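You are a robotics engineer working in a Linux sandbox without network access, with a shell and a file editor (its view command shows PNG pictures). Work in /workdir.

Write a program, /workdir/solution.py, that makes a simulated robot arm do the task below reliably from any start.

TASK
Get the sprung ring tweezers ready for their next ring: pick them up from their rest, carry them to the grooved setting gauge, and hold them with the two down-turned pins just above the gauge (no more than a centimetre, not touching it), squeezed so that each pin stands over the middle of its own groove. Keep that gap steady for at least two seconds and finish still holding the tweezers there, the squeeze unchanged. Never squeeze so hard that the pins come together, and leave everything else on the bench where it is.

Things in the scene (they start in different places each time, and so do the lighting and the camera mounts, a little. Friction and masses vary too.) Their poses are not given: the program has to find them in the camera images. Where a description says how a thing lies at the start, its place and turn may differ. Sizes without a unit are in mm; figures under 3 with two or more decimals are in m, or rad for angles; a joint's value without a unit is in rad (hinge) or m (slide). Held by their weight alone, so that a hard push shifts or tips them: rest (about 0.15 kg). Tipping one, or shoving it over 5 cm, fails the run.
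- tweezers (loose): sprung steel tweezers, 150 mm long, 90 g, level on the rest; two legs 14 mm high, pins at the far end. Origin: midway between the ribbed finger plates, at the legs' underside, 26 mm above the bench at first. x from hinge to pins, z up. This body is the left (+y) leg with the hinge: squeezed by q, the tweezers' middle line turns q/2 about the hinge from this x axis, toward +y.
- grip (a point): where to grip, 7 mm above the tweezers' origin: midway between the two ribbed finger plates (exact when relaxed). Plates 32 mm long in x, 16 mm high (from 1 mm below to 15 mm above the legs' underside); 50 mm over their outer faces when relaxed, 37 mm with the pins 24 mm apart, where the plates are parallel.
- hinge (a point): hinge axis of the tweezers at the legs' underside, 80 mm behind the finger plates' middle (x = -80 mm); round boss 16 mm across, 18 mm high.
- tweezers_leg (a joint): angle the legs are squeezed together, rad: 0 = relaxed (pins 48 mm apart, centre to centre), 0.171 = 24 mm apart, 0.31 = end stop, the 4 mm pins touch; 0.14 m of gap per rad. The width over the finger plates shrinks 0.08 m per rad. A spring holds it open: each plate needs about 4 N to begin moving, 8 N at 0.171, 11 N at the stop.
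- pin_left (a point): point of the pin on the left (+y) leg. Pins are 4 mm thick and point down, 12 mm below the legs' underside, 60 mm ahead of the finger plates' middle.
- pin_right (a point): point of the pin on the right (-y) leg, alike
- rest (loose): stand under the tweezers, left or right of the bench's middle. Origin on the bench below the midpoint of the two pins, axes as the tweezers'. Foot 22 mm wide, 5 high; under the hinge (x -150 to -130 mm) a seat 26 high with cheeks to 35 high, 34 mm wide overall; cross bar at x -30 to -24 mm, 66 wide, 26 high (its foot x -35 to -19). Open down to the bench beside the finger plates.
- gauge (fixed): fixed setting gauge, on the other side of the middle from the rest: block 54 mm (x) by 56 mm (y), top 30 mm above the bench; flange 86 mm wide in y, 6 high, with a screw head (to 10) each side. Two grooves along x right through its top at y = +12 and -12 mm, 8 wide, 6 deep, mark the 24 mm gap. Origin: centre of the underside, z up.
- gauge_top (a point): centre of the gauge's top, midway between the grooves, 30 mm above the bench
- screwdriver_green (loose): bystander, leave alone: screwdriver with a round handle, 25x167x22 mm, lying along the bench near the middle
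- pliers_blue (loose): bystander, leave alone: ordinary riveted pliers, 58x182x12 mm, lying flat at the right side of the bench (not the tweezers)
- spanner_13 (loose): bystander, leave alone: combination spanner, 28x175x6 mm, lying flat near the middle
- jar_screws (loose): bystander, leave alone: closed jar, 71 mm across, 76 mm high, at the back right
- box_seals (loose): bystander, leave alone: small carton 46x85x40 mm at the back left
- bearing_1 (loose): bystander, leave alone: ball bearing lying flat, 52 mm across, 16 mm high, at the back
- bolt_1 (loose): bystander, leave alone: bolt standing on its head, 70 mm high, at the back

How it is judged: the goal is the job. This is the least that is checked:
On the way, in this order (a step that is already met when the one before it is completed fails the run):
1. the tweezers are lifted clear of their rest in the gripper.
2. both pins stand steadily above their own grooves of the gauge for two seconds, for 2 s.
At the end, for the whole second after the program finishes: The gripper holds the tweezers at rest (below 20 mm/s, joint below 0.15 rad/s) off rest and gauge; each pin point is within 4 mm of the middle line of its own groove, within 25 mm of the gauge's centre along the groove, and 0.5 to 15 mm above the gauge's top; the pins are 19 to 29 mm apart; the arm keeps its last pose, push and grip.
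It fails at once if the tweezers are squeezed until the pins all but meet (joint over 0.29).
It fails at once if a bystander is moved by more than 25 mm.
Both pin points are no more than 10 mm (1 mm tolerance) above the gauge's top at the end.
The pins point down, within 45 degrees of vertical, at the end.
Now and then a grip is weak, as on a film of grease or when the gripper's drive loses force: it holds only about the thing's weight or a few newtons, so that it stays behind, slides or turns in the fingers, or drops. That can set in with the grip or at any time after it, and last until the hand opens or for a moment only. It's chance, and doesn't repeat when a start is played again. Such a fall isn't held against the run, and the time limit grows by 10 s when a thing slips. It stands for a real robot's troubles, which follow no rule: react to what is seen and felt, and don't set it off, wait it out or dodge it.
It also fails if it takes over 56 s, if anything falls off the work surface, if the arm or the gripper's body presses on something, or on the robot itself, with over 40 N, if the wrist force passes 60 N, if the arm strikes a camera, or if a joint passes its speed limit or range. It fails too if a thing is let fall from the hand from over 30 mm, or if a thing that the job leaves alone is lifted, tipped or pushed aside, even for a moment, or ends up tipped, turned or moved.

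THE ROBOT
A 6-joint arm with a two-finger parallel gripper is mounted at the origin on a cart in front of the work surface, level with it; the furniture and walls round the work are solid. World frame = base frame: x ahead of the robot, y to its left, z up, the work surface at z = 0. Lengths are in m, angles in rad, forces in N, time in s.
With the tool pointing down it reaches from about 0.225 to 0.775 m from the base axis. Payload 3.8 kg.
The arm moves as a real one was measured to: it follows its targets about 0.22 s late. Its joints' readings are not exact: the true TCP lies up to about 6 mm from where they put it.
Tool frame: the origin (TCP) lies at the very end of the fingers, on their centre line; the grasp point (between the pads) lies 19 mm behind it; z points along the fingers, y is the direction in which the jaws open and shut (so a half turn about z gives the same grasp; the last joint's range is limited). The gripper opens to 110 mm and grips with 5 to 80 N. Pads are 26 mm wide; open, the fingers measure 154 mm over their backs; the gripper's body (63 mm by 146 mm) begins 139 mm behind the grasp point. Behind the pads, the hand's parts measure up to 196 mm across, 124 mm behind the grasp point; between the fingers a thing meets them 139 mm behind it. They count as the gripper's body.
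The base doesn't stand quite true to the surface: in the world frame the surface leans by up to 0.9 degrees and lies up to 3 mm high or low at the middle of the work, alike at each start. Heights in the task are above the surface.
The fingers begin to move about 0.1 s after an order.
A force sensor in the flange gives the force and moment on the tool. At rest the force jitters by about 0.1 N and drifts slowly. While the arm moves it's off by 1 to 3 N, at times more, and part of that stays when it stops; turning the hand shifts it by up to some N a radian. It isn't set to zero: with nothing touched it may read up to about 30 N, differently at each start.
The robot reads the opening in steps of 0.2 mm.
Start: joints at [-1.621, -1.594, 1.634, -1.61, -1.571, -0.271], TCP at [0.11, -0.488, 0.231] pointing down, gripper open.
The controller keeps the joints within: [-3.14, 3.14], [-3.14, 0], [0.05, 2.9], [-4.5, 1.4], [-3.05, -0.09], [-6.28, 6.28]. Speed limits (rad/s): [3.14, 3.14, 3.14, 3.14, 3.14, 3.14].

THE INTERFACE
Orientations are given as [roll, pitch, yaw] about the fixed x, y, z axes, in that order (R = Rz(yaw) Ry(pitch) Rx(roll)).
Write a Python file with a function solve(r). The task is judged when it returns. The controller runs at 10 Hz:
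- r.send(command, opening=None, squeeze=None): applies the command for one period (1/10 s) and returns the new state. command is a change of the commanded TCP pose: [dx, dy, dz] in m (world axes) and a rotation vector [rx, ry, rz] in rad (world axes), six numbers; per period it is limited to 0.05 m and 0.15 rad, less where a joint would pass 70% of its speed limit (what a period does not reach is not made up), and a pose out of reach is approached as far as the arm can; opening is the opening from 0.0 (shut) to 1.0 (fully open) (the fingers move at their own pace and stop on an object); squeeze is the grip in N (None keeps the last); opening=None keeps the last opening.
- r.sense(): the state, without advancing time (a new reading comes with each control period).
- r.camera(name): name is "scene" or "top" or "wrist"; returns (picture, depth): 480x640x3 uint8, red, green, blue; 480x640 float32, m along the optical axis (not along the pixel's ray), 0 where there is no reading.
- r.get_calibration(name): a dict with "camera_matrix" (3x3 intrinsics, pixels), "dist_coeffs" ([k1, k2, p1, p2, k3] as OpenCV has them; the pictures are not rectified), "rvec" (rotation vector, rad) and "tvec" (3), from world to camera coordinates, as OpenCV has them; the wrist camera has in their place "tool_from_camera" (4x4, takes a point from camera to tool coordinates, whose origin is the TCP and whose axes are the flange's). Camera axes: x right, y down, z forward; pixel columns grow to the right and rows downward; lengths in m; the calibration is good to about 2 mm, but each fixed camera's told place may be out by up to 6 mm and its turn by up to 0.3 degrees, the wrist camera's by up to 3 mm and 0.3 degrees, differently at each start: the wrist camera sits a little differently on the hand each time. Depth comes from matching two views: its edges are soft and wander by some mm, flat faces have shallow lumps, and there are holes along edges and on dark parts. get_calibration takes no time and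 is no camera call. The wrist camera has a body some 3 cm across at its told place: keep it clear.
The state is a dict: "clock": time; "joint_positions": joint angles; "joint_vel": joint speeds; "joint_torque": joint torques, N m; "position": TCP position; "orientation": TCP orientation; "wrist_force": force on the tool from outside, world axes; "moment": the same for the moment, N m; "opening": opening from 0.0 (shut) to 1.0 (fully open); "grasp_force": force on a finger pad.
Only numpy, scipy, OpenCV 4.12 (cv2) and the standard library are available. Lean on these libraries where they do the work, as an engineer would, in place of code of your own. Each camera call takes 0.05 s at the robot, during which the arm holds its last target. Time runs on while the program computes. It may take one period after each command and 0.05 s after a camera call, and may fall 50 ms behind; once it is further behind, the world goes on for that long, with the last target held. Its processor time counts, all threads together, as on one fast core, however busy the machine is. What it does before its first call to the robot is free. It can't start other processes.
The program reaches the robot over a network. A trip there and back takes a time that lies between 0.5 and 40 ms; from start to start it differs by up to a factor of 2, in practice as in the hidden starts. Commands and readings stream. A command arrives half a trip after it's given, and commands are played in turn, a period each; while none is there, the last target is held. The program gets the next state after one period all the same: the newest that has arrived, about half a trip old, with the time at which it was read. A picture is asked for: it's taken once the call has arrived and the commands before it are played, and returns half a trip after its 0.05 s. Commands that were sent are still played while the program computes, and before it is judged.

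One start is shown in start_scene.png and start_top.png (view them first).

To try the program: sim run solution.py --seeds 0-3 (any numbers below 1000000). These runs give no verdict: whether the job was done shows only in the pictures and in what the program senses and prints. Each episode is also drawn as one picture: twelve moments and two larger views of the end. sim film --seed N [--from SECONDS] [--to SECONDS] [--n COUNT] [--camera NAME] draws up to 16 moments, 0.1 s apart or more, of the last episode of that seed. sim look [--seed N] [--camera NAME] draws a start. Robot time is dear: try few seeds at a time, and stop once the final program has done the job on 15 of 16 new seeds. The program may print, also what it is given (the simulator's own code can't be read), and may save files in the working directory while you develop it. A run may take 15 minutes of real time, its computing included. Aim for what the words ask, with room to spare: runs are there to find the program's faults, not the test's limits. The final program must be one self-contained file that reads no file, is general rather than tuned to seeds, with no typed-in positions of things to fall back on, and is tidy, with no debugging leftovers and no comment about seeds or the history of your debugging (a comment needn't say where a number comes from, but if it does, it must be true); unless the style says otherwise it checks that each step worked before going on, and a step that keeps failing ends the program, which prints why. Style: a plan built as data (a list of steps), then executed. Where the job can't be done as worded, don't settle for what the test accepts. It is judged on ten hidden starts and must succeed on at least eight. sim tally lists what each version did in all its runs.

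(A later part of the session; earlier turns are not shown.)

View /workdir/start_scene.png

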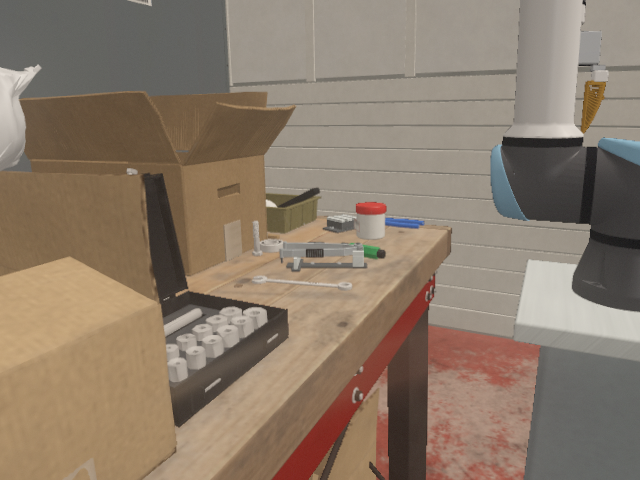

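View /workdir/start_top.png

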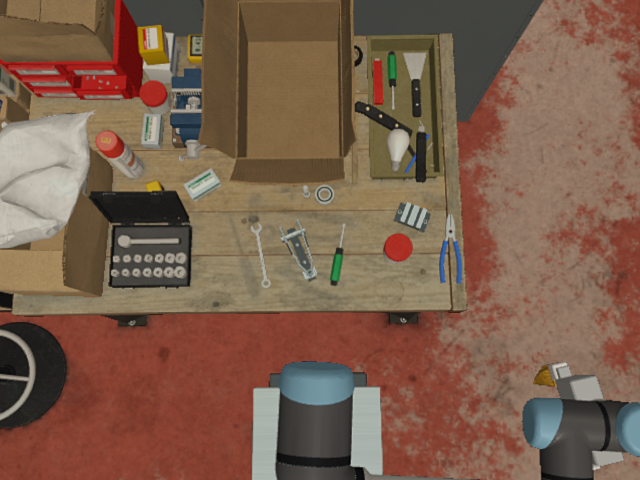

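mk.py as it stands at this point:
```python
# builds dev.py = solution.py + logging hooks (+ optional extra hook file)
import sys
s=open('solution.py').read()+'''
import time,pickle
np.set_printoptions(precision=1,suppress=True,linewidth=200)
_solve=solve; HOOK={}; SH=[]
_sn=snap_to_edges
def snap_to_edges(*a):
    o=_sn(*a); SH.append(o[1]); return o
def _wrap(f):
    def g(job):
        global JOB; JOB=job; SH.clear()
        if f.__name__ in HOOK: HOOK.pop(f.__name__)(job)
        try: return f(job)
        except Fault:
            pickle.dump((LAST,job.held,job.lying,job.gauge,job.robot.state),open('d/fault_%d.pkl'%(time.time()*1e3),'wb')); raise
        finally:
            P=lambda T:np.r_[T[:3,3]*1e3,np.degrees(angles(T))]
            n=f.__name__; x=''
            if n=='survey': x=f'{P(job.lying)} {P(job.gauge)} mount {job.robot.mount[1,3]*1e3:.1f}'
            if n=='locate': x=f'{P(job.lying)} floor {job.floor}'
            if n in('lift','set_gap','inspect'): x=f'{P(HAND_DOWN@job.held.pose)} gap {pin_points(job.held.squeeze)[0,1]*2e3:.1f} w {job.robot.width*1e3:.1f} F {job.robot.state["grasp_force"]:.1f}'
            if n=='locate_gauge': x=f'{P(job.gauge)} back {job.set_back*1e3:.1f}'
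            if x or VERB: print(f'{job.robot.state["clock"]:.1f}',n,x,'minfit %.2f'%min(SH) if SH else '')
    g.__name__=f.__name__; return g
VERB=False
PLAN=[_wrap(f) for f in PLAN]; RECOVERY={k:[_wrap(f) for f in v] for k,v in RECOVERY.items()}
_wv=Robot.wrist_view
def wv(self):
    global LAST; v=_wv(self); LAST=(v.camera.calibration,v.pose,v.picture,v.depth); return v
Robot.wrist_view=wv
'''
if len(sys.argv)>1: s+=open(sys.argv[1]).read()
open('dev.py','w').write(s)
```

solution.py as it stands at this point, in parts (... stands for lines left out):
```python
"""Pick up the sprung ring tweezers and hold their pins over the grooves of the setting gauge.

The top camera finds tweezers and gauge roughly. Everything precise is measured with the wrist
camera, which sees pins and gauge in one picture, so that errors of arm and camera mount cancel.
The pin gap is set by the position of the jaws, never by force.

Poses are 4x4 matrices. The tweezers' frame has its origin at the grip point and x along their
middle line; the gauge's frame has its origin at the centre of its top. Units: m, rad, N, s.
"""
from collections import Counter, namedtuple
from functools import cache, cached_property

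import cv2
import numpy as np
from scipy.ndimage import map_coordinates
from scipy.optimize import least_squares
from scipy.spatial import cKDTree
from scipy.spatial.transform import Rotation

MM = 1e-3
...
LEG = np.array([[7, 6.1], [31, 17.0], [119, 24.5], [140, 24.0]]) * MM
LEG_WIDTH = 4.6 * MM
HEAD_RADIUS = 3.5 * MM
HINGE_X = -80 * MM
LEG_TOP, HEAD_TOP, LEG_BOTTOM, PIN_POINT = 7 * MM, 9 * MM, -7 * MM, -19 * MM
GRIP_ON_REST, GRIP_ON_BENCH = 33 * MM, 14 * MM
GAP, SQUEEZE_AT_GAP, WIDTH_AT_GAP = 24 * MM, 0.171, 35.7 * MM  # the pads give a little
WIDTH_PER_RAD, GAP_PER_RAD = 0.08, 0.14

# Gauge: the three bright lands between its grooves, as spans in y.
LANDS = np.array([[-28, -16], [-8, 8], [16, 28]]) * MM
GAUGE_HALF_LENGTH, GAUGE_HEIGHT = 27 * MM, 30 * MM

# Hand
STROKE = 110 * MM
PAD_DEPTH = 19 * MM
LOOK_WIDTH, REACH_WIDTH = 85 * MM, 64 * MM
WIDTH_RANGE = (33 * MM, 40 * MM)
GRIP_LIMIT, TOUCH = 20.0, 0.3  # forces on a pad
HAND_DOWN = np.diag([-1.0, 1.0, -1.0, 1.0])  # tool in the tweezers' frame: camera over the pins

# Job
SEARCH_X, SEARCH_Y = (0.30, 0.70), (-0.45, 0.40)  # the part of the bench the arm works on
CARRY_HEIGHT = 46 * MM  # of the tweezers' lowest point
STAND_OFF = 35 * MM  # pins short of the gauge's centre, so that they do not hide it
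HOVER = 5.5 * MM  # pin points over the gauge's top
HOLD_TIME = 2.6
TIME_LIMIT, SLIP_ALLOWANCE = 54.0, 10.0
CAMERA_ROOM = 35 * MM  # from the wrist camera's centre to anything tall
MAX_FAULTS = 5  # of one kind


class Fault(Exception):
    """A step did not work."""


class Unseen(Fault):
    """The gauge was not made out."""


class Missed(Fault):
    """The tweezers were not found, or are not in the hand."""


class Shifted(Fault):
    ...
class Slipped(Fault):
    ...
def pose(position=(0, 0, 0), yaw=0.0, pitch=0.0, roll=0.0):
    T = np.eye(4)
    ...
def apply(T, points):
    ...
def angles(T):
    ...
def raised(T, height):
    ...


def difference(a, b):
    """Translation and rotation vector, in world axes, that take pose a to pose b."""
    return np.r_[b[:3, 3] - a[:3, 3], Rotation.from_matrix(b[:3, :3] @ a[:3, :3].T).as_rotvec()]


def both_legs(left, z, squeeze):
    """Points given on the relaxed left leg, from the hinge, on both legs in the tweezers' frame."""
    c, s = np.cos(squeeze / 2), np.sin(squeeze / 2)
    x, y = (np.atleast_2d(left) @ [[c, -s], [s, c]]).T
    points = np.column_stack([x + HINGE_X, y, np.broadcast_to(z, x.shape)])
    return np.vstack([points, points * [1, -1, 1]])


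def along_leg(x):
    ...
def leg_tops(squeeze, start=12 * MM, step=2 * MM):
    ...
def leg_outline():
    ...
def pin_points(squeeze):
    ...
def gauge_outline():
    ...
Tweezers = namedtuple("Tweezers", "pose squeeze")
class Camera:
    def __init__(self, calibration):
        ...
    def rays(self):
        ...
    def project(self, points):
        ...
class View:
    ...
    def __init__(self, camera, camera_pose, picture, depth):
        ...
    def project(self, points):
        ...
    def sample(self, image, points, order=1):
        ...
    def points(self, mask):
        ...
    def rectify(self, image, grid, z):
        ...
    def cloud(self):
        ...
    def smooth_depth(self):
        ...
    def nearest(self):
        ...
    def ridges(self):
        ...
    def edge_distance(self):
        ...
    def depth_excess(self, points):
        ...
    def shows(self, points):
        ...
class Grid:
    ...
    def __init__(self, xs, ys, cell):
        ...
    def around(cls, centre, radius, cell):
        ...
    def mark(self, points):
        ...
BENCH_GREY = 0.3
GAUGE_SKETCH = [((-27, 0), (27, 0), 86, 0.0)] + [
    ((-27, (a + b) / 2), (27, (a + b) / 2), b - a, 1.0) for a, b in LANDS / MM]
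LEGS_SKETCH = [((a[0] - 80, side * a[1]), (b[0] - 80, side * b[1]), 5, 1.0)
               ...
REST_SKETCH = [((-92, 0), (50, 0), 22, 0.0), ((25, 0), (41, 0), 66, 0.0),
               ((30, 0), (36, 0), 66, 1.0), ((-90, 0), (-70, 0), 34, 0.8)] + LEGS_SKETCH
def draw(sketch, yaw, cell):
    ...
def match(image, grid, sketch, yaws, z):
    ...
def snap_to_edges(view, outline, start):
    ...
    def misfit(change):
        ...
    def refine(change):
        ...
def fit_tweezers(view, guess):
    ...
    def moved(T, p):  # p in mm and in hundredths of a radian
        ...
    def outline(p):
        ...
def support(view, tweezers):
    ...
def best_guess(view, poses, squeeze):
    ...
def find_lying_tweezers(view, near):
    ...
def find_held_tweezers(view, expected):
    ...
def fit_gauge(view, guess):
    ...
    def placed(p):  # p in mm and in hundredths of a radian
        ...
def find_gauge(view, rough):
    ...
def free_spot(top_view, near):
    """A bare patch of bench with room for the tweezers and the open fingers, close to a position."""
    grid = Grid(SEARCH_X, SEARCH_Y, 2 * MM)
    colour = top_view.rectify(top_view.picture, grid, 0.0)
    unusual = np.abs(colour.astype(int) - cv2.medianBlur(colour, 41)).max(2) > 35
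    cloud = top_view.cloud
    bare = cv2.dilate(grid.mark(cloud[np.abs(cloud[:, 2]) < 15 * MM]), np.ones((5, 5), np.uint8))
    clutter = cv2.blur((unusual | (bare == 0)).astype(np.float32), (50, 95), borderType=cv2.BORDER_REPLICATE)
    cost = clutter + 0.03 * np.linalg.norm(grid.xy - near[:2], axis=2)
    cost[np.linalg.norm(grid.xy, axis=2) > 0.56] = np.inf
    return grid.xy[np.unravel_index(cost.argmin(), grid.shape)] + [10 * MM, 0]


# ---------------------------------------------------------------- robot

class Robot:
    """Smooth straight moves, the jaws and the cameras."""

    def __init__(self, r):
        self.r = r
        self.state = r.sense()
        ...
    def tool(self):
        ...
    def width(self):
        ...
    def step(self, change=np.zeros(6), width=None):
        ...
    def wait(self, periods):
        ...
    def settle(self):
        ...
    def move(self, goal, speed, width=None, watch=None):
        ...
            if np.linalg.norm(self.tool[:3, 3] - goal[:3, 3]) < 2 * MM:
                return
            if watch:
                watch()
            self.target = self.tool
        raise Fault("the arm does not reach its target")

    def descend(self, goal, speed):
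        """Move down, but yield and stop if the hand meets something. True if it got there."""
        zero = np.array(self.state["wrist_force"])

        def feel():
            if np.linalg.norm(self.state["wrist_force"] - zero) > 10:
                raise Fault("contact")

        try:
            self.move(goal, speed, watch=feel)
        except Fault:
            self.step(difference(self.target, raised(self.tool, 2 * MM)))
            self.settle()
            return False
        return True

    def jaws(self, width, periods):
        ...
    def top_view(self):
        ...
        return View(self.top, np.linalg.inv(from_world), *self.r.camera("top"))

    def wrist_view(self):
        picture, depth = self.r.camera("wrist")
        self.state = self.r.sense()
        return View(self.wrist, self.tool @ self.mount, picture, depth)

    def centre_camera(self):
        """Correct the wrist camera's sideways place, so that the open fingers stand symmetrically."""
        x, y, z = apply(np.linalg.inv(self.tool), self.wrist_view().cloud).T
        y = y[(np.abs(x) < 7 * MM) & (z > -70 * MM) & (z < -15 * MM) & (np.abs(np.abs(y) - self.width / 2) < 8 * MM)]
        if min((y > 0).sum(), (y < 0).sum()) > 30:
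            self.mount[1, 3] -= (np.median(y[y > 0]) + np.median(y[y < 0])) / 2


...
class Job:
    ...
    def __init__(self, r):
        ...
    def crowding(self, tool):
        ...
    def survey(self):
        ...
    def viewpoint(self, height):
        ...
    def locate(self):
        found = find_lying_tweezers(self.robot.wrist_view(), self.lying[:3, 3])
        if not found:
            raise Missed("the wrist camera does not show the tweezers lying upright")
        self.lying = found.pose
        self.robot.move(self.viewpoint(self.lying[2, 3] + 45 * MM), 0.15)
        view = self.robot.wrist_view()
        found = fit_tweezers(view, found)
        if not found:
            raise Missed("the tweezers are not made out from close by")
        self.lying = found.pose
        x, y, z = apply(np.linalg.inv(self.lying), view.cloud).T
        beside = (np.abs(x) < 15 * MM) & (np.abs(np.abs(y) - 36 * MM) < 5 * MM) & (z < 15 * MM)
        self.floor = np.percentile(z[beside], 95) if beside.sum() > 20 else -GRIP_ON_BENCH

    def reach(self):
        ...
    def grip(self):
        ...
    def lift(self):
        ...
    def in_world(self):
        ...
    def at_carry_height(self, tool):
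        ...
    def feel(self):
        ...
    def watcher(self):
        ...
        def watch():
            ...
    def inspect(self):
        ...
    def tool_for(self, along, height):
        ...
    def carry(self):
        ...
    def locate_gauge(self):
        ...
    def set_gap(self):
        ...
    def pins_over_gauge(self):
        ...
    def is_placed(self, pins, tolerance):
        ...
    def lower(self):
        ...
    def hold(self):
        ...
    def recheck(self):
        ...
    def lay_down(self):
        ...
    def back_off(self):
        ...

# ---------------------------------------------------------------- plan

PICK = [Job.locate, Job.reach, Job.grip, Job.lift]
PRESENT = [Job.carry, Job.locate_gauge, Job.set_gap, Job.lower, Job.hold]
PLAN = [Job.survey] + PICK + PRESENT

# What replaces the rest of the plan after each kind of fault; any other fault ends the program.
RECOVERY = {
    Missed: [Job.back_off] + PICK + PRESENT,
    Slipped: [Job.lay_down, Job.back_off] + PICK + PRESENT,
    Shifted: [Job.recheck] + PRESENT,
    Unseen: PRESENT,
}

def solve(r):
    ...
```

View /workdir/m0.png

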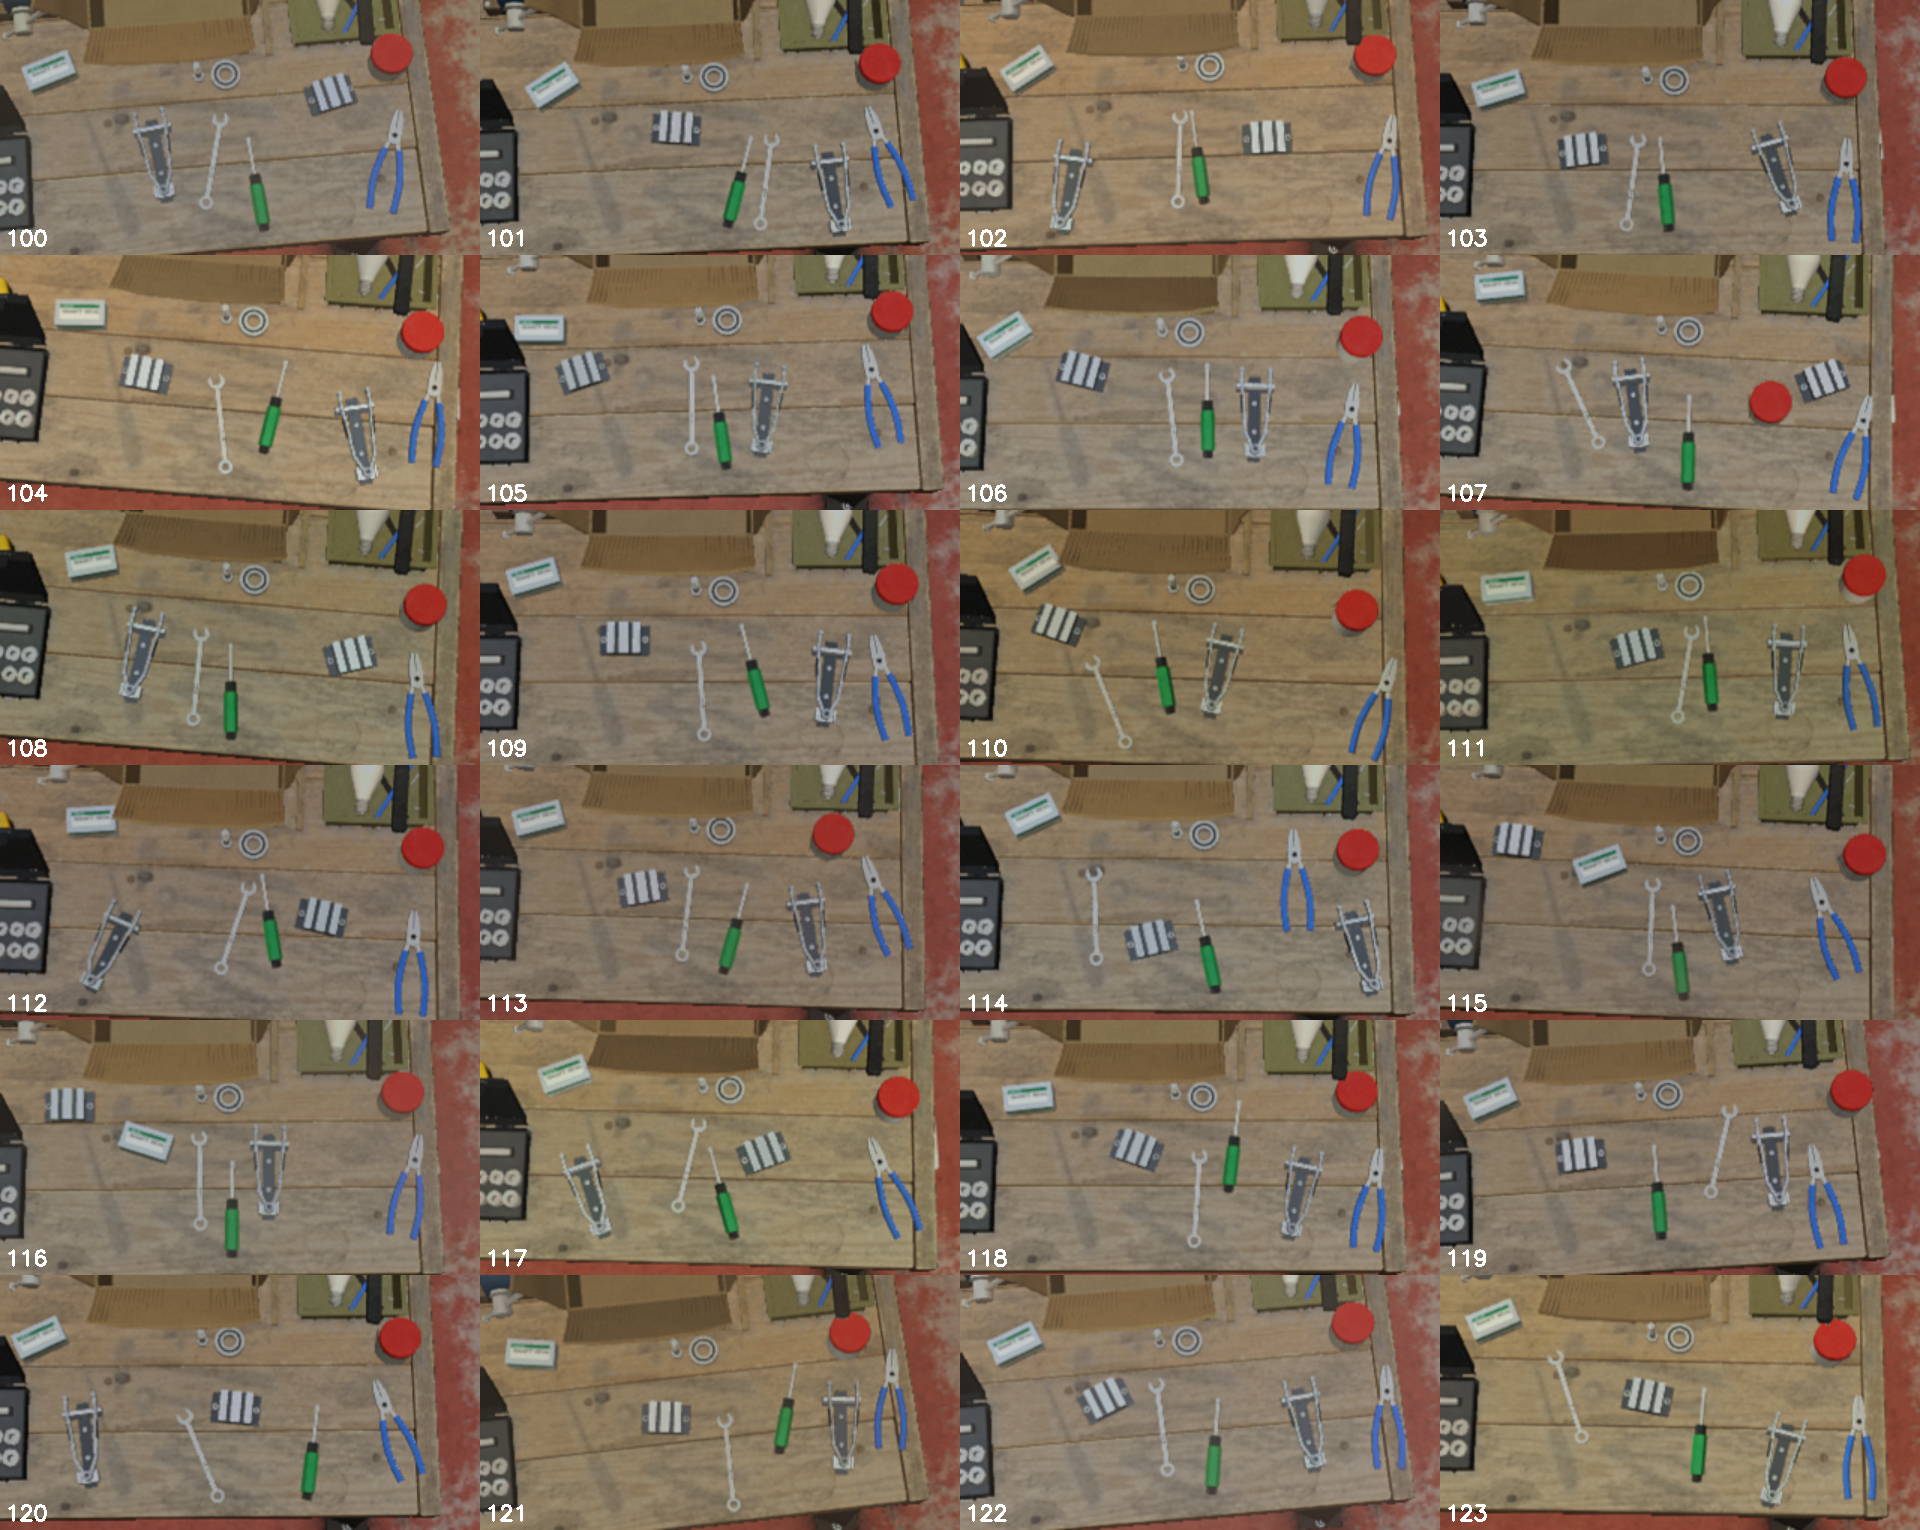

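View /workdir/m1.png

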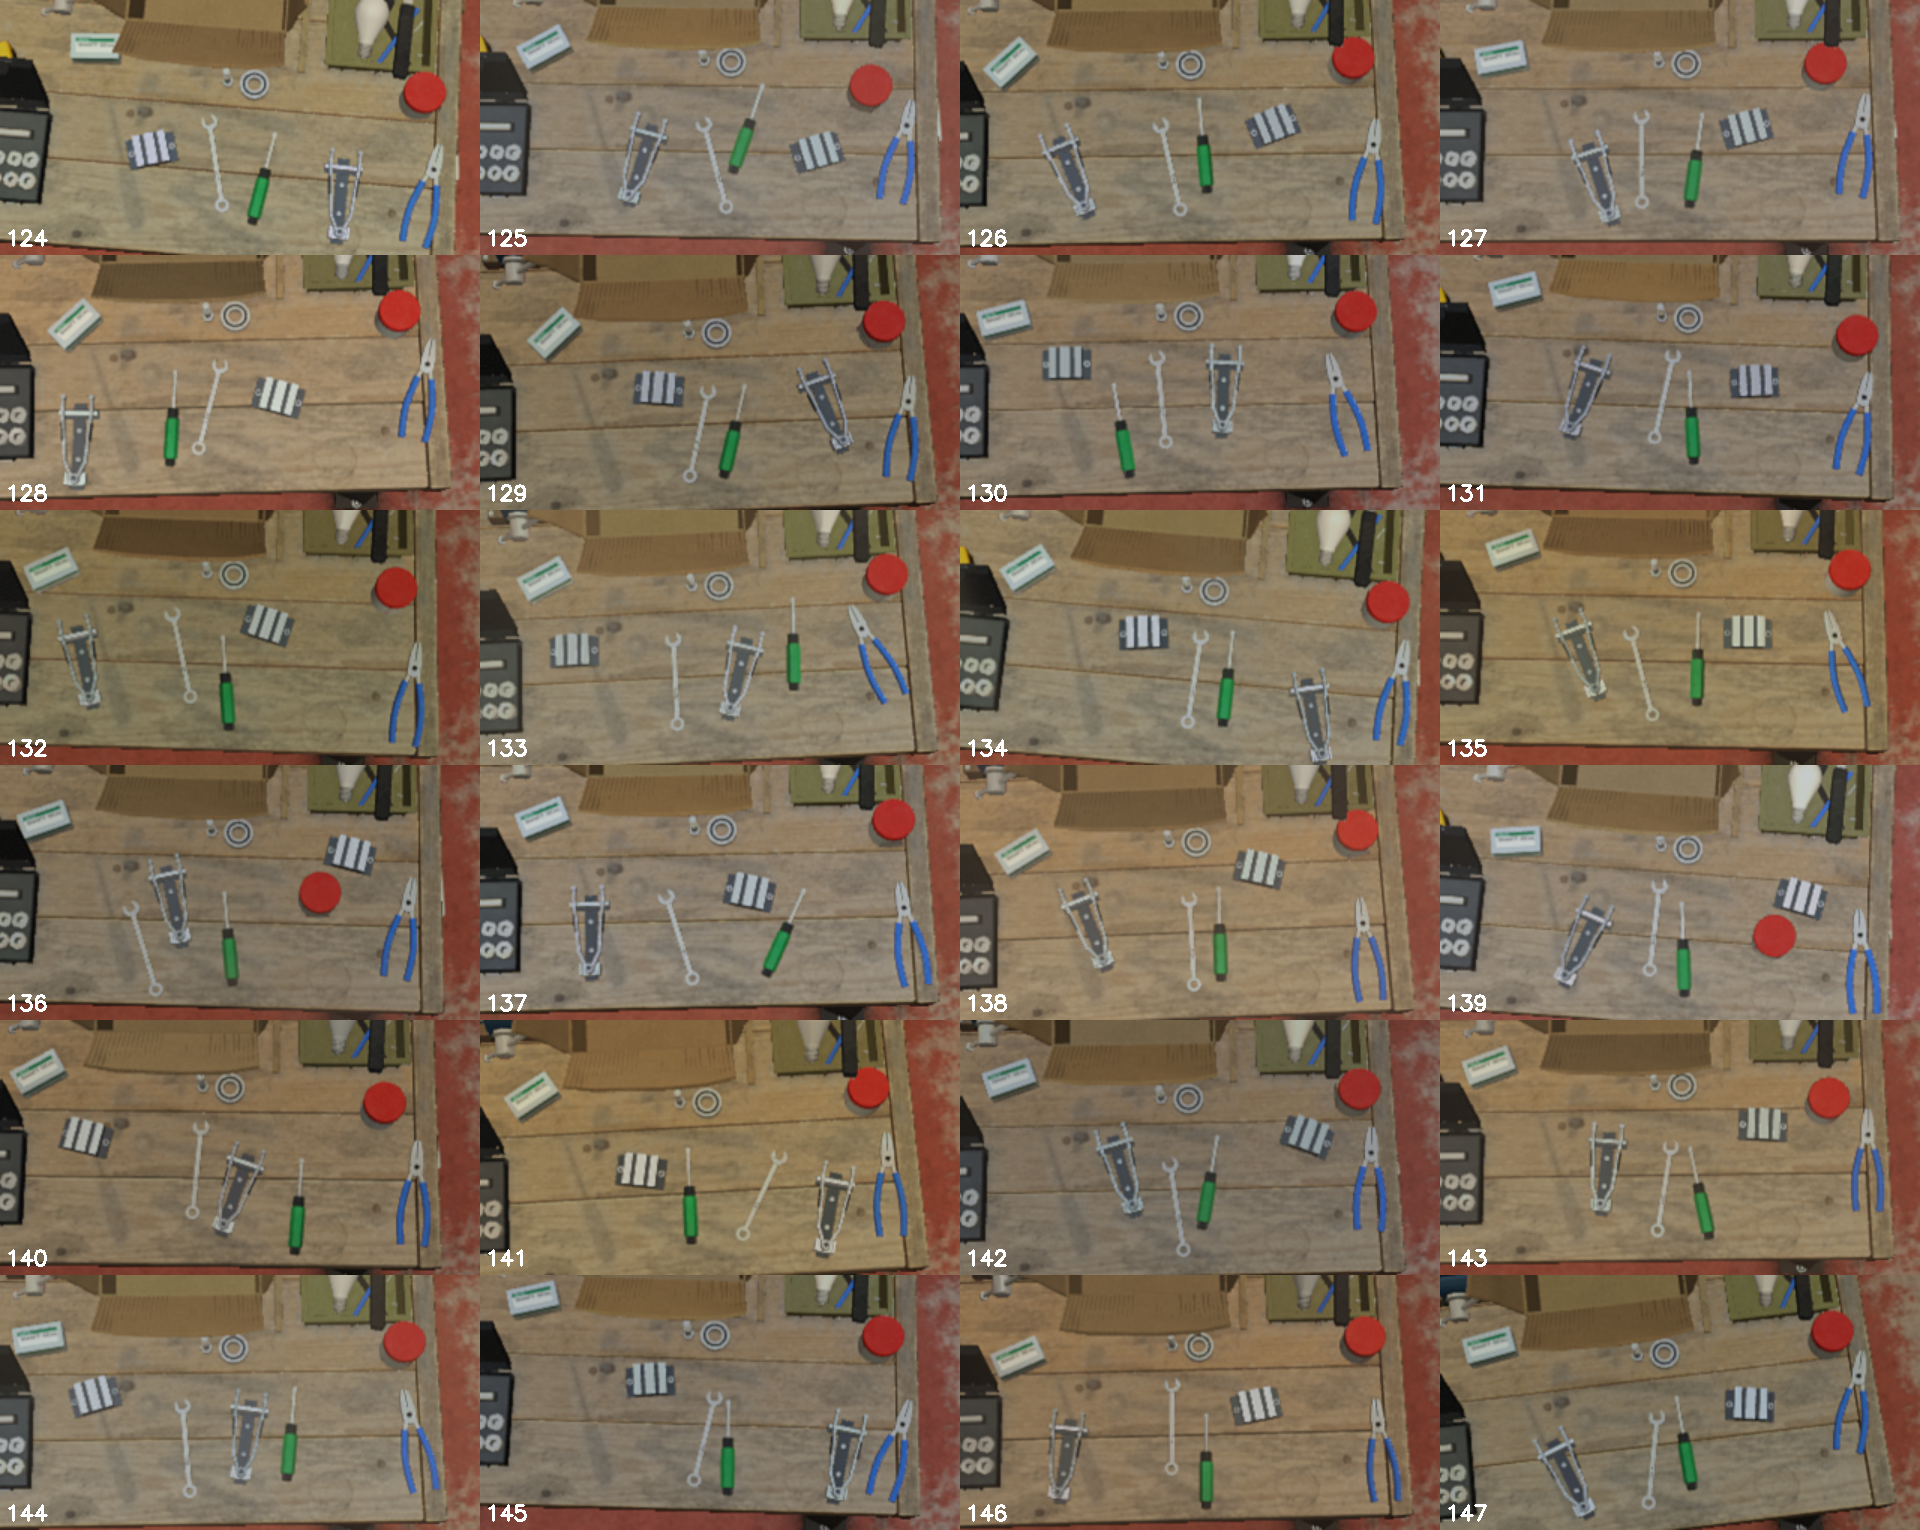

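```bash
cd /workdir; python3 - <<'E'
import pickle
from solution import *
D=pickle.load(open('d/p1.pkl','rb'))
(im,d),s,c=D['e']; C=View(Camera(c),np.array(c['tool_from_camera']),im,d).points(d>0)*1e3
w=s['opening']*55
for z in range(0,-180,-10):
    P=C[(C[:,2]<z)&(C[:,2]>z-10)]
    if len(P)>20: print(z,len(P),'x',np.percentile(P[:,0],[2,98]).round(),'y out',(np.percentile(abs(P[:,1]-3.3),98)-w).round())
E
grep -n "" solution.py | sed -n '/class Job/,$p' | head -5
```

```text
0 288 x [-90.  77.] y out 163.0
-10 419 x [-12.  28.] y out 58.0
-20 525 x [-12.  28.] y out 67.0
-30 674 x [-12.  20.] y out 40.0
-40 923 x [-12.  15.] y out 30.0
-50 1204 x [-12.  16.] y out 45.0
-60 1639 x [-12.  15.] y out 38.0
-70 2063 x [-13.  13.] y out 41.0
-80 2719 x [-13.  10.] y out 38.0
-90 3404 x [-13.   9.] y out 38.0
-100 4052 x [-13.   8.] y out 39.0
-110 4645 x [-13.   6.] y out 40.0
-120 9577 x [-14.   2.] y out 40.0
-130 6452 x [-14.  -5.] y out 41.0
-140 4904 x [-15. -11.] y out 40.0
-150 1342 x [-22. -16.] y out 48.0
-160 21541 x [-25. -23.] y out 40.0
-170 16337 x [-25. -23.] y out 35.0
497:class Job:
498:    """The steps of the plan and what they know. Each raises a Fault if it did not work."""
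499:
500:    def __init__(self, r):
501:        self.robot = Robot(r)
```

```bash
cd /workdir; cp solution.py v1.py; python3 - <<'E'
s=open('solution.py').read()
def rep(a,b):
    global s
    assert s.count(a)==1,a
    s=s.replace(a,b)
rep('''The pin gap is set by the position of the jaws, never by force.
''','''The pin gap is set by the position of the jaws, never by force. Grip, route and final tilt are
chosen to keep clear of whatever the cameras show standing on the bench.
''')
rep("from functools import cache, cached_property\n","from functools import cache, cached_property\nfrom itertools import count, product\n")
rep("PAD_DEPTH = 19 * MM","PAD_DEPTH, PAD_HALF_WIDTH = 19 * MM, 13 * MM")
rep('''STAND_OFF = 35 * MM  # pins short of the gauge's centre, so that they do not hide it
''','''LOOK_HEIGHT = 120 * MM  # of the fingertips, above all loose things
ROOM = 15 * MM  # wanted between hand or tweezers and anything else
''')
rep("CAMERA_ROOM = 35 * MM  # from the wrist camera's centre to anything tall\n","")
rep('''    """The gauge was not made out."""''','''    """The gauge was not made out under the pins."""''')
rep('''def both_legs(''','''def between(a, b, share):
    change = difference(a, b) * share
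    T = pose(a[:3, 3] + change[:3])
    T[:3, :3] = Rotation.from_rotvec(change[3:]).as_matrix() @ a[:3, :3]
    return T


def both_legs(''')
rep("    cost[np.linalg.norm(grid.xy, axis=2) > 0.56] = np.inf\n","    cost[grid.xy[..., 0] > np.mean(SEARCH_X)] = np.inf  # the back of the bench is overhung\n")
rep('''# ---------------------------------------------------------------- robot
''','''# ---------------------------------------------------------------- keeping clear

# Boxes in mm, as (x from, x to, y from, y to, z from, z to). Those of camera and tweezers reach
# upward, since they come down from above.
TWEEZERS_BOXES = np.array([(-88, 64, -20, 20, -8, 100), (56, 64, -15, 15, -19, 0)]) * MM


def hand_boxes(width, camera):
    """Fingers in three steps, body, wrist and camera, in the tool frame."""
    half, (x, y, z) = width / 2 / MM, camera / MM
    fingers = [(-14, 14, -half - thick, half + thick, back, front)
               for thick, back, front in ((14, -30, 0), (26, -70, -30), (44, -158, -70))]
    return np.array(fingers + [(-32, 32, -73, 73, -260, -158), (-50, 50, -60, 60, -400, -260),
                               (x - 15, x + 15, y - 15, y + 15, z - 100, z + 15)]) * MM


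def box_distances(points, boxes):
    """Distance of each point to the nearest box, negative inside."""
    beyond = np.maximum(boxes[:, ::2] - points[:, None], points[:, None] - boxes[:, 1::2])
    return (np.linalg.norm(np.maximum(beyond, 0), axis=2) + np.minimum(beyond.max(2), 0)).min(1)


class Clutter:
    """Points on everything that stands high enough to be in the way."""

    def __init__(self):
        self.points = np.empty((0, 3))

    def add(self, points, voxel=4 * MM):
        x, y, z = points.T
        points = np.vstack([self.points, points[(z > 28 * MM) & (x > SEARCH_X[0]) & (x < 0.8) & (np.abs(y) < 0.55)]])
        self.points = points[np.unique(np.round(points / voxel) @ [1e6, 1e3, 1], return_index=True)[1]]

    def update(self, view, below):
        """Drop the points a closer view looks through, and add those it shows."""
        self.points = self.points[~(view.shows(self.points) & (view.depth_excess(self.points) > 2 * MM))]
        self.add(view.cloud[view.cloud[:, 2] < below])

    def remove(self, T, box):
        self.points = self.points[box_distances(apply(np.linalg.inv(T), self.points), np.array([box]) * MM) > 0]

    def room(self, T, boxes):
        """Free distance about boxes at a pose, up to ROOM. A few stray points do not count."""
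        local = apply(np.linalg.inv(T), self.points)
        local = local[((local > boxes[:, ::2].min(0) - ROOM) & (local < boxes[:, 1::2].max(0) + ROOM)).all(1)]
        return min(np.sort(box_distances(local, boxes))[2], ROOM) if len(local) > 2 else ROOM


def roomiest(options, effort, rooms):
    """The option with the best balance of effort and missing room, and the least of its rooms."""
    best = (np.inf, None, None)
    for option in sorted(options, key=effort):
        if effort(option) >= best[0]:
            break
        free = np.array(rooms(option))
        cost = effort(option) + 8 * (ROOM - free).sum() / MM + 1000 * (free.min() <= 0)
        if cost < best[0]:
            best = (cost, option, free.min())
    return best[1:]


# ---------------------------------------------------------------- robot
''')
rep('''    def descend(self, goal, speed):''','''    def descend(self, goal, speed):''')
s=s[:s.index("class Job:")]+'''# How the pins stand over the gauge: the hand's forward lean, and their place along the grooves.
Stance = namedtuple("Stance", "lean along")
STANCES = [Stance(np.radians(lean), along * MM) for lean in range(-15, 16, 5) for along in range(-14, 15, 7)]
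GRIP_TILTS = np.radians(np.arange(0, 36, 5))  # of the tweezers in the hand, pins down
MAX_TILT = np.radians(36)


def tilt_of(held):
    return angles(HAND_DOWN @ held.pose)[1]


def stance_effort(held, stance):
    """Level tweezers in an upright hand over the gauge's centre cost nothing."""
    return np.degrees(abs(stance.lean) + abs(tilt_of(held) + stance.lean)) + abs(stance.along) / MM


def stances_for(held):
    return [stance for stance in STANCES if np.radians(-12) < tilt_of(held) + stance.lean < MAX_TILT]


class Job:
    """The steps of the plan and what they know. Each raises a Fault if it did not work."""

    def __init__(self, r):
        self.robot = Robot(r)
        self.clutter = Clutter()
        self.overview = None  # top picture of the bench, without the arm in it
        self.gauge = None  # pose in the world
        self.lying = None  # tweezers' pose in the world before they are gripped
        self.floor = None  # height, in that frame, of whatever lies where the fingers go
        self.held = None  # Tweezers in the tool frame, as last measured
        self.seated = None  # the same, as they were gripped
        self.stance = None
        self.width = WIDTH_AT_GAP  # order to the jaws
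        self.over_start = True  # the hand has not left the place where it gripped
        self.last_felt = None  # tweezers' pose in the world when the pads last felt them
        self.shifts = 0  # since the last grip

    # -- looking

    def survey(self):
        self.overview = view = self.robot.top_view()
        grid = Grid(SEARCH_X, SEARCH_Y, 2 * MM)
        image = view.rectify(view.picture[..., 2], grid, GAUGE_HEIGHT)
        yaws = np.radians(np.arange(-60, 61, 5))
        self.gauge, gauge_score = match(image, grid, GAUGE_SKETCH, yaws, GAUGE_HEIGHT)
        self.lying, rest_score = match(image, grid, REST_SKETCH, yaws, GRIP_ON_REST)
        if gauge_score < 0.5 or rest_score < 0.3:
            raise Fault(f"the top camera does not show gauge and tweezers ({gauge_score:.2f}, {rest_score:.2f})")

    def look_at(self, thing, back, height, speed):
        above = pose((*thing[:2, 3], height), angles(thing)[2]) @ pose((-back, 0, 0)) @ HAND_DOWN
        self.robot.move(above, speed, LOOK_WIDTH)
        return self.robot.wrist_view()

    def note_clutter(self, view):
        self.clutter.update(view, below=self.robot.tool[2, 3] - 25 * MM)
        self.clutter.remove(self.gauge, (-40, 40, -45, 45, -30, 15))
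        self.clutter.remove(self.lying, (-105, 75, -42, 42, -30, 22))

    def locate_gauge(self):
        self.robot.centre_camera(self.look_at(self.gauge, 115 * MM, LOOK_HEIGHT, 0.35))
        for _ in range(3):
            view = self.robot.wrist_view()
            gauge = find_gauge(view, self.gauge)
            if gauge is not None:
                break
        else:
            raise Fault("the wrist camera does not show the gauge")
        top_error = gauge[:3, 3] - self.gauge[:3, 3]
        self.gauge, self.lying = gauge, pose(top_error) @ self.lying
        self.clutter.add(self.overview.cloud + top_error * [1, 1, 0])
        self.note_clutter(view)

    def locate_tweezers(self):
        found = find_lying_tweezers(self.look_at(self.lying, 30 * MM, LOOK_HEIGHT, 0.3), self.lying[:3, 3])
        if not found:
            raise Missed("the wrist camera does not show the tweezers lying upright")
        self.lying = found.pose
        view = self.look_at(self.lying, 30 * MM, LOOK_HEIGHT - 20 * MM, 0.15)
        found = fit_tweezers(view, found)
        if not found:
            raise Missed("the tweezers are not made out from straight above")
        self.lying = found.pose
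        self.note_clutter(view)
        x, y, z = apply(np.linalg.inv(self.lying), view.cloud).T
        beside = (np.abs(x) < 17 * MM) & (np.abs(np.abs(y) - 36 * MM) < 5 * MM) & (z < 15 * MM)
        self.floor = np.percentile(z[beside], 95) if beside.sum() > 20 else -GRIP_ON_BENCH

    # -- poses and room

    def hand_on(self, tilt, depth=PAD_DEPTH):
        """Tool in the tweezers' frame, leaning back by tilt, its fingertips clear of the floor."""
        depth = min(depth, (-self.floor - 4 * MM - PAD_HALF_WIDTH * np.sin(tilt)) / np.cos(tilt))
        # The tweezers move a little towards the hinge as they are squeezed.
        return pose((-3 * MM, 0, 0), pitch=-tilt) @ pose((0, 0, -depth)) @ HAND_DOWN

    def tool_for(self, held, stance, height=HOVER):
        """Tool pose with the pins across the grooves, at a height over the gauge."""
        hand = pose(pitch=stance.lean) @ HAND_DOWN
        pins = apply(hand @ held.pose, pin_points(held.squeeze))
        across = pins[0] - pins[1]
        skew = np.arctan2(-across[0], across[1])
        return self.gauge @ pose((stance.along, 0, height), -skew) @ pose(-pins.mean(0)) @ hand

    def room(self, tool, held=None):
        """Room about the open hand, or about the hand and the tweezers it holds."""
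        hand = self.clutter.room(tool, hand_boxes(WIDTH_AT_GAP if held else REACH_WIDTH, self.robot.mount[:3, 3]))
        return min(hand, self.clutter.room(tool @ held.pose, TWEEZERS_BOXES)) if held else hand

    def at_carry_height(self, tool):
        ends = np.vstack([pin_points(self.held.squeeze), [HINGE_X - 8 * MM, 0, LEG_BOTTOM]])
        lowest = min(apply(tool @ self.held.pose, ends)[:, 2].min(), tool[2, 3])
        return raised(tool, CARRY_HEIGHT - lowest)

    def travel(self, goal, watch):
        """Go to above a pose: no higher, and no further round the front, than the clutter demands."""
        start, goal = self.at_carry_height(self.robot.target), self.at_carry_height(goal)

        def route(option):
            ends = [raised(T, option[0]) for T in (start, goal)]
            detour = [pose((-option[1], 0, 0)) @ T for T in ends] if option[1] else []
            return [ends[0], *detour, ends[1]]

        def rooms(option):
            corners = route(option)
            return [min(self.room(between(a, b, share), self.held) for a, b in zip(corners, corners[1:])
                        for share in np.linspace(0, 1, 2 + int(np.linalg.norm(b[:3, 3] - a[:3, 3]) / 0.02)))]

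        options = product(np.arange(0, 71, 10) * MM, np.array([0, 40, 80]) * MM)
        option, room = roomiest(options, lambda option: (option[0] + option[1] / 2) / MM, rooms)
        if room <= 0:
            raise Fault("there is no free route")
        first, *rest = route(option)
        if np.linalg.norm(difference(self.robot.target, first)) > 3 * MM:
            self.robot.move(first, 0.08, watch=self.feel)
        self.over_start = False
        for corner in rest:
            self.robot.move(corner, 0.2, watch=watch)

    # -- picking up

    def reach(self):
        """Choose a grip that leaves room both here and at the gauge, and put the fingers there."""
        hands = {tilt: self.hand_on(tilt) for tilt in GRIP_TILTS}
        holds = {tilt: Tweezers(np.linalg.inv(hand), SQUEEZE_AT_GAP) for tilt, hand in hands.items()}
        here = {tilt: self.room(self.lying @ hand) for tilt, hand in hands.items()}
        options = [(tilt, stance) for tilt, held in holds.items() if held.pose[2, 3] < MM
                   for stance in stances_for(held)]
        if not options:
            raise Missed("there is no room for the fingers beside the finger plates")
        (tilt, _), room = roomiest(
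            options, lambda o: np.degrees(o[0]) / 2 + stance_effort(holds[o[0]], o[1]),
            lambda o: [here[o[0]], self.room(self.tool_for(holds[o[0]], o[1]), holds[o[0]])])
        if room <= 0:
            raise Fault("no grip leaves room both at the tweezers and at the gauge")
        self.held = self.seated = holds[tilt]
        goal = self.lying @ hands[tilt]
        self.robot.move(raised(goal, 45 * MM), 0.15, REACH_WIDTH)
        if not self.robot.descend(goal, 0.05):
            raise Missed("the fingers met something on the way down")

    def grip(self):
        self.width, self.over_start, self.last_felt, self.shifts = WIDTH_AT_GAP, True, self.lying, 0
        self.robot.jaws(self.width, 7)
        self.feel()

    def lift(self):
        self.robot.move(self.at_carry_height(self.robot.target), 0.06, watch=self.feel)
        self.inspect()

    # -- watching the grip

    def in_world(self):
        return Tweezers(self.robot.tool @ self.held.pose, self.held.squeeze)

    def feel(self):
        """The spring pushes back on the pads for as long as the tweezers are between them."""
        if self.robot.state["grasp_force"] < TOUCH:
            raise Shifted("the pads do not feel the tweezers")
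        self.last_felt = self.in_world().pose

    def watcher(self):
        """A watch for moves: feels each period and looks every third."""
        periods = count(1)

        def watch():
            self.feel()
            if next(periods) % 3 == 0 and support(self.robot.wrist_view(), self.in_world()) < 0.5:
                raise Shifted("the tweezers moved in the hand")

        return watch

    def inspect(self):
        """Measure the tweezers in the hand, judge the grip and return the view."""
        self.robot.settle()
        if all(self.robot.step()["grasp_force"] < TOUCH for _ in range(3)):
            self.lying = self.last_felt
            raise Missed("the tweezers are not in the hand")
        view = self.robot.wrist_view()
        squeeze = max(SQUEEZE_AT_GAP - (self.robot.width - WIDTH_AT_GAP) / WIDTH_PER_RAD, 0.0)
        found = find_held_tweezers(view, Tweezers(self.in_world().pose, squeeze))
        if not found:
            raise Slipped("the tweezers are not made out in the hand")
        self.held = Tweezers(np.linalg.inv(self.robot.tool) @ found.pose, found.squeeze)
        change = difference(self.seated.pose, self.held.pose)
        slide, turn = change[2], np.degrees(np.linalg.norm(change[3:5]))
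        if turn > 10 or slide > max(-self.seated.pose[2, 3] - 8 * MM, 4 * MM):
            raise Slipped(f"the tweezers turned by {turn:.0f} deg and slid by {slide / MM:.0f} mm")
        if self.robot.width > self.width + 3 * MM:
            raise Slipped("the jaws give way to the spring")
        return view

    # -- at the gauge

    def carry(self):
        held = self.held
        self.stance, room = roomiest(stances_for(held), lambda stance: stance_effort(held, stance),
                                     lambda stance: [self.room(self.tool_for(held, stance), held)])
        if room <= 0:
            raise Slipped("held like this, the tweezers find no room at the gauge")
        self.travel(self.tool_for(held, self.stance), self.watcher())

    def set_gap(self):
        for _ in range(4):
            self.inspect()
            excess = 2 * pin_points(self.held.squeeze)[0, 1] - GAP
            if abs(excess) < 0.5 * MM:
                return
            self.width = np.clip(self.width - excess * WIDTH_PER_RAD / GAP_PER_RAD, *WIDTH_RANGE)
            self.robot.jaws(self.width, 1)
        if abs(excess) > 1.5 * MM:
            raise Slipped("the pin gap does not follow the jaws")

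    def pins_over_gauge(self):
        """Both pin points in the gauge's frame, from one picture of pins and gauge."""
        gauge = fit_gauge(self.inspect(), self.gauge)
        if gauge is None:
            raise Unseen("the gauge is not made out under the pins")
        self.gauge = gauge
        return apply(np.linalg.inv(gauge) @ self.in_world().pose, pin_points(self.held.squeeze))

    def is_placed(self, pins, tolerance):
        wanted = [[self.stance.along, side * GAP / 2, HOVER] for side in (1, -1)]
        return (np.abs(pins - wanted) < tolerance * np.array([3, 1, 1.5])).all()

    def lower(self):
        for height, speed in [(HOVER + 7 * MM, 0.06)] + 3 * [(HOVER, 0.03)]:
            if not self.robot.descend(self.tool_for(self.held, self.stance, height), speed):
                raise Fault("the hand met something beside the gauge")
            pins = self.pins_over_gauge()
            if self.is_placed(pins, 0.8 * MM):
                return
        if not self.is_placed(pins, 1.5 * MM):
            raise Shifted("the pins do not settle over the grooves")

    def hold(self):
        first = self.pins_over_gauge()
        end, width = self.robot.state["clock"] + HOLD_TIME, self.robot.width
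        while self.robot.state["clock"] < end:
            for _ in range(3):
                self.robot.step()
                if abs(self.robot.width - width) > 0.7 * MM:
                    raise Shifted("the squeeze changed")
            pins = self.pins_over_gauge()
            if not self.is_placed(pins, 2 * MM) or np.abs(pins - first).max() > 1.5 * MM:
                raise Shifted("the pins left their place")
        print("pin points in the gauge's frame, mm:", np.round(pins / MM, 1).tolist())

    # -- recovering

    def recheck(self):
        self.inspect()
        self.shifts += 1
        if self.shifts > 2:
            raise Slipped("the tweezers keep moving in the hand")

    def lay_down(self):
        """Put badly held tweezers back where they were gripped, or else on a bare patch of bench."""
        robot, tilt, depth = self.robot, tilt_of(self.seated), -self.held.pose[2, 3] - MM
        if not self.over_start:
            self.floor = -GRIP_ON_BENCH
            spot = pose((*free_spot(self.overview, robot.tool[:3, 3]), GRIP_ON_BENCH))
            # Come down on an arc about the hinge's place, so that dangling tweezers end upright.
            arc = [pose((HINGE_X * (1 - np.cos(a)), 0, -HINGE_X * np.sin(a))) @ self.hand_on(tilt, depth)
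                   for a in np.radians([70, 40])]
            self.travel(spot @ arc[0], self.feel)
            cloud = robot.wrist_view().cloud
            bench = cloud[(np.abs(cloud[:, 2]) < 12 * MM) & (np.linalg.norm(cloud - spot[:3, 3], axis=1) < 0.1), 2]
            self.lying = raised(spot, np.median(bench) if len(bench) else 5 * MM)
            for waypoint in arc:
                if (self.lying @ waypoint)[2, 3] < robot.target[2, 3]:
                    robot.descend(self.lying @ waypoint, 0.08)
        robot.descend(self.lying @ self.hand_on(tilt, depth), 0.05)
        robot.jaws(REACH_WIDTH, 6)

    def back_off(self):
        """Open the hand and rise straight up."""
        robot = self.robot
        robot.settle()
        if robot.width < REACH_WIDTH - 3 * MM:
            robot.jaws(REACH_WIDTH, 2)
        robot.move(raised(robot.target, LOOK_HEIGHT - robot.target[2, 3]), 0.15)


# ---------------------------------------------------------------- plan

PICK = [Job.locate_tweezers, Job.reach, Job.grip, Job.lift]
PRESENT = [Job.carry, Job.set_gap, Job.lower, Job.hold]
PLAN = [Job.survey, Job.locate_gauge] + PICK + PRESENT
'''+s[s.index("\n# What replaces the rest"):]
rep("def centre_camera(self):","def centre_camera(self, view):")
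rep("self.wrist_view().cloud).T\n        y =","view.cloud).T\n        y =")
open('solution.py','w').write(s)

m=open('mk.py').read()
m=m.replace("if n=='locate':","if n=='locate_tweezers':").replace(" back {job.set_back*1e3:.1f}"," n {len(job.clutter.points)} mount {job.robot.mount[1,3]*1e3:.1f}").replace("if n=='survey': x","if n=='surveyx': x").replace("'inspect'","'recheck'")
m=m.replace("VERB=False","""VERB=False
_ro=roomiest
def roomiest(*a):
    t=time.process_time(); o=_ro(*a); print('   choice',np.round(np.hstack(o[0]),3).tolist(),'room %.1f'%(o[1]*1e3),'cpu %.2f'%(time.process_time()-t)); return o""")
open('mk.py','w').write(m)
E
python3 mk.py; sim run dev.py --seeds 14,139,116,136
```

```text
seed 14: ran (24.23 s, 0.5 s of it while the program computed)
  peaks (forces smoothed over 0.04 s; joint_speed as a share of its limit): {'wrist_N': 1.39, 'joint_speed': 0.34}
  printed:
    4.2 locate_gauge [605.  247.1  34.2   0.    0.    9.9] n 6250 mount 11.5 minfit 1.00
    7.4 locate_tweezers [530.8 -67.   36.8  -1.2  -0.1  16.5] floor -0.030744021984528053 minfit 1.00
       choice [0.175, 0.087, 0.0] room 8.3 cpu 0.83
    13.0 lift [ 1.4  0.1 18.3  0.1  9.6  0.1] gap 24.2 w 35.9 F 8.3 minfit 1.00
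       choice [0.087, 0.0] room 11.1 cpu 0.10
       choice [0.03, 0.0] room 14.7 cpu 0.18
    17.5 set_gap [ 1.8  0.1 18.2  0.2  9.7  0.1] gap 24.3 w 35.9 F 8.3 minfit 1.00
    pin points in the gauge's frame, mm: [[-0.0, 12.1, 5.4], [0.1, -12.3, 5.4]]
    done after 22.9 s
seed 139: ran (24.52 s, 0.64 s of it while the program computed)
  peaks (forces smoothed over 0.04 s; joint_speed as a share of its limit): {'wrist_N': 1.31, 'joint_speed': 0.24}
  printed:
    2.6 locate_gauge [ 574.2 -232.6   34.6    0.     0.   -12.3] n 5414 mount 10.4 minfit 1.00
    6.1 locate_tweezers [481.2 138.4  33.9  -1.1  -0.9 -19.5] floor -0.029390384304701974 minfit 1.00
       choice [0.175, 0.262, 0.014] room 0.8 cpu 0.87
    11.8 lift [ 0.6  0.  19.4 -0.1  9.6 -0.7] gap 24.5 w 35.9 F 8.2 minfit 1.00
       choice [0.262, 0.014] room 1.7 cpu 0.13
       choice [0.03, 0.0] room 14.8 cpu 0.28
    17.7 set_gap [ 0.9  0.1 19.2 -0.   9.7 -0.7] gap 24.0 w 35.6 F 8.4 minfit 0.98
    pin points in the gauge's frame, mm: [[13.8, 12.1, 5.3], [13.9, -12.2, 5.3]]
    done after 23.2 s
seed 116: stopped at 56.00 s: out of time (56.0 s, 1.74 s of it while the program computed)
  peaks (forces smoothed over 0.04 s; joint_speed as a share of its limit): {'wrist_N': 1.47, 'joint_speed': 0.34}
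  printed:
    4.3 locate_gauge [642.1 251.8  32.3   0.    0.    0.6] n 6880 mount 9.1 minfit 1.00
    7.7 locate_tweezers [533.  -96.9  34.9  -1.1  -0.6  -1.9] floor -0.030715741093848656 minfit 1.00
       choice [0.0, 0.0, 0.0] room 5.6 cpu 0.75
    13.2 lift [ 1.  -0.1 19.2 -0.2 -0.5 -0.5] gap 24.3 w 35.9 F 7.9 minfit 0.98
       choice [0.0, -0.007] room 15.0 cpu 0.02
       choice [0.05, 0.0] room 13.6 cpu 0.76
    16.0 s, carry: the tweezers moved in the hand
    16.7 recheck [ 1.  -0.1 19.2 -0.2 -0.5 -0.5] gap 24.3 w 35.9 F 7.9 minfit 0.00
    16.7 s, recheck: the tweezers are not made out in the hand
       choice [0.05, 0.0] room 15.0 cpu 0.32
    27.5 locate_tweezers [ 492.3 -172.4   16.3   -1.1   -5.1    0.1] floor -0.011638321006206815 minfit 1.00
       choice [0.0, 0.0, 0.0] room 4.9 cpu 0.51
    33.4 lift [ 1.5 -0.1  7.8 -0.2 -0.5 -0.4] gap 24.3 w 35.9 F 7.9 minfit 1.00
       choice [0.0, -0.007] room 15.0 cpu 0.01
       choice [0.06, 0.0] room 15.0 cpu 0.77
    38.1 s, carry: the tweezers moved in the hand
    38.8 recheck [ 1.5 -0.1  7.8 -0.2 -0.5 -0.4] gap 24.3 w 35.9 F 7.9 minfit 0.00
    38.8 s, recheck: the tweezers are not made out in the hand
       choice [0.06, 0.0] room 15.0 cpu 0.39
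    49.5 locate_tweezers [509.2 239.2  13.9  -1.   -5.6  -0.2] floor -0.01235445237241199 minfit 1.00
       choice [0.0, 0.0, 0.0] room 7.0 cpu 0.70
    55.5 lift [ 0.7 -0.1  8.7 -0.2 -0.5 -0.6] gap 24.3 w 35.9 F 7.8 minfit 1.00
       choice [0.0, -0.007] room 15.0 cpu 0.01
       choice [0.0, 0.0] room 15.0 cpu 0.01
seed 136: ran (26.45 s, 0.63 s of it while the program computed)
  peaks (forces smoothed over 0.04 s; joint_speed as a share of its limit): {'wrist_N': 1.41, 'joint_speed': 0.23}
  printed:
    3.0 locate_gauge [ 616.4 -229.    31.4    0.     0.   -13.1] n 4908 mount 8.5 minfit 1.00
    5.9 locate_tweezers [536.7  88.3  30.9  -1.   -0.4  14. ] floor -0.03076257992435589 minfit 1.00
       choice [0.087, 0.262, 0.014] room 2.4 cpu 0.85
    11.6 lift [ 1.5  0.1 19.8  0.2  4.8 -0.1] gap 24.6 w 35.9 F 8.1 minfit 1.00
       choice [0.262, 0.014] room 2.6 cpu 0.11
       choice [0.05, 0.04] room 15.0 cpu 0.66
    19.2 set_gap [ 1.6  0.2 19.7  0.   4.8 -0.1] gap 24.0 w 35.6 F 8.3 minfit 0.98
    pin points in the gauge's frame, mm: [[13.9, 12.1, 5.5], [13.8, -12.1, 5.5]]
    done after 25.1 s
seed 14 drawn, picture: /workdir/pics/film_24_14.png
seed 116 drawn, picture: /workdir/pics/film_24_116.png
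seed 136 drawn, picture: /workdir/pics/film_24_136.png
seed 139 drawn, picture: /workdir/pics/film_24_139.png
4 run
```

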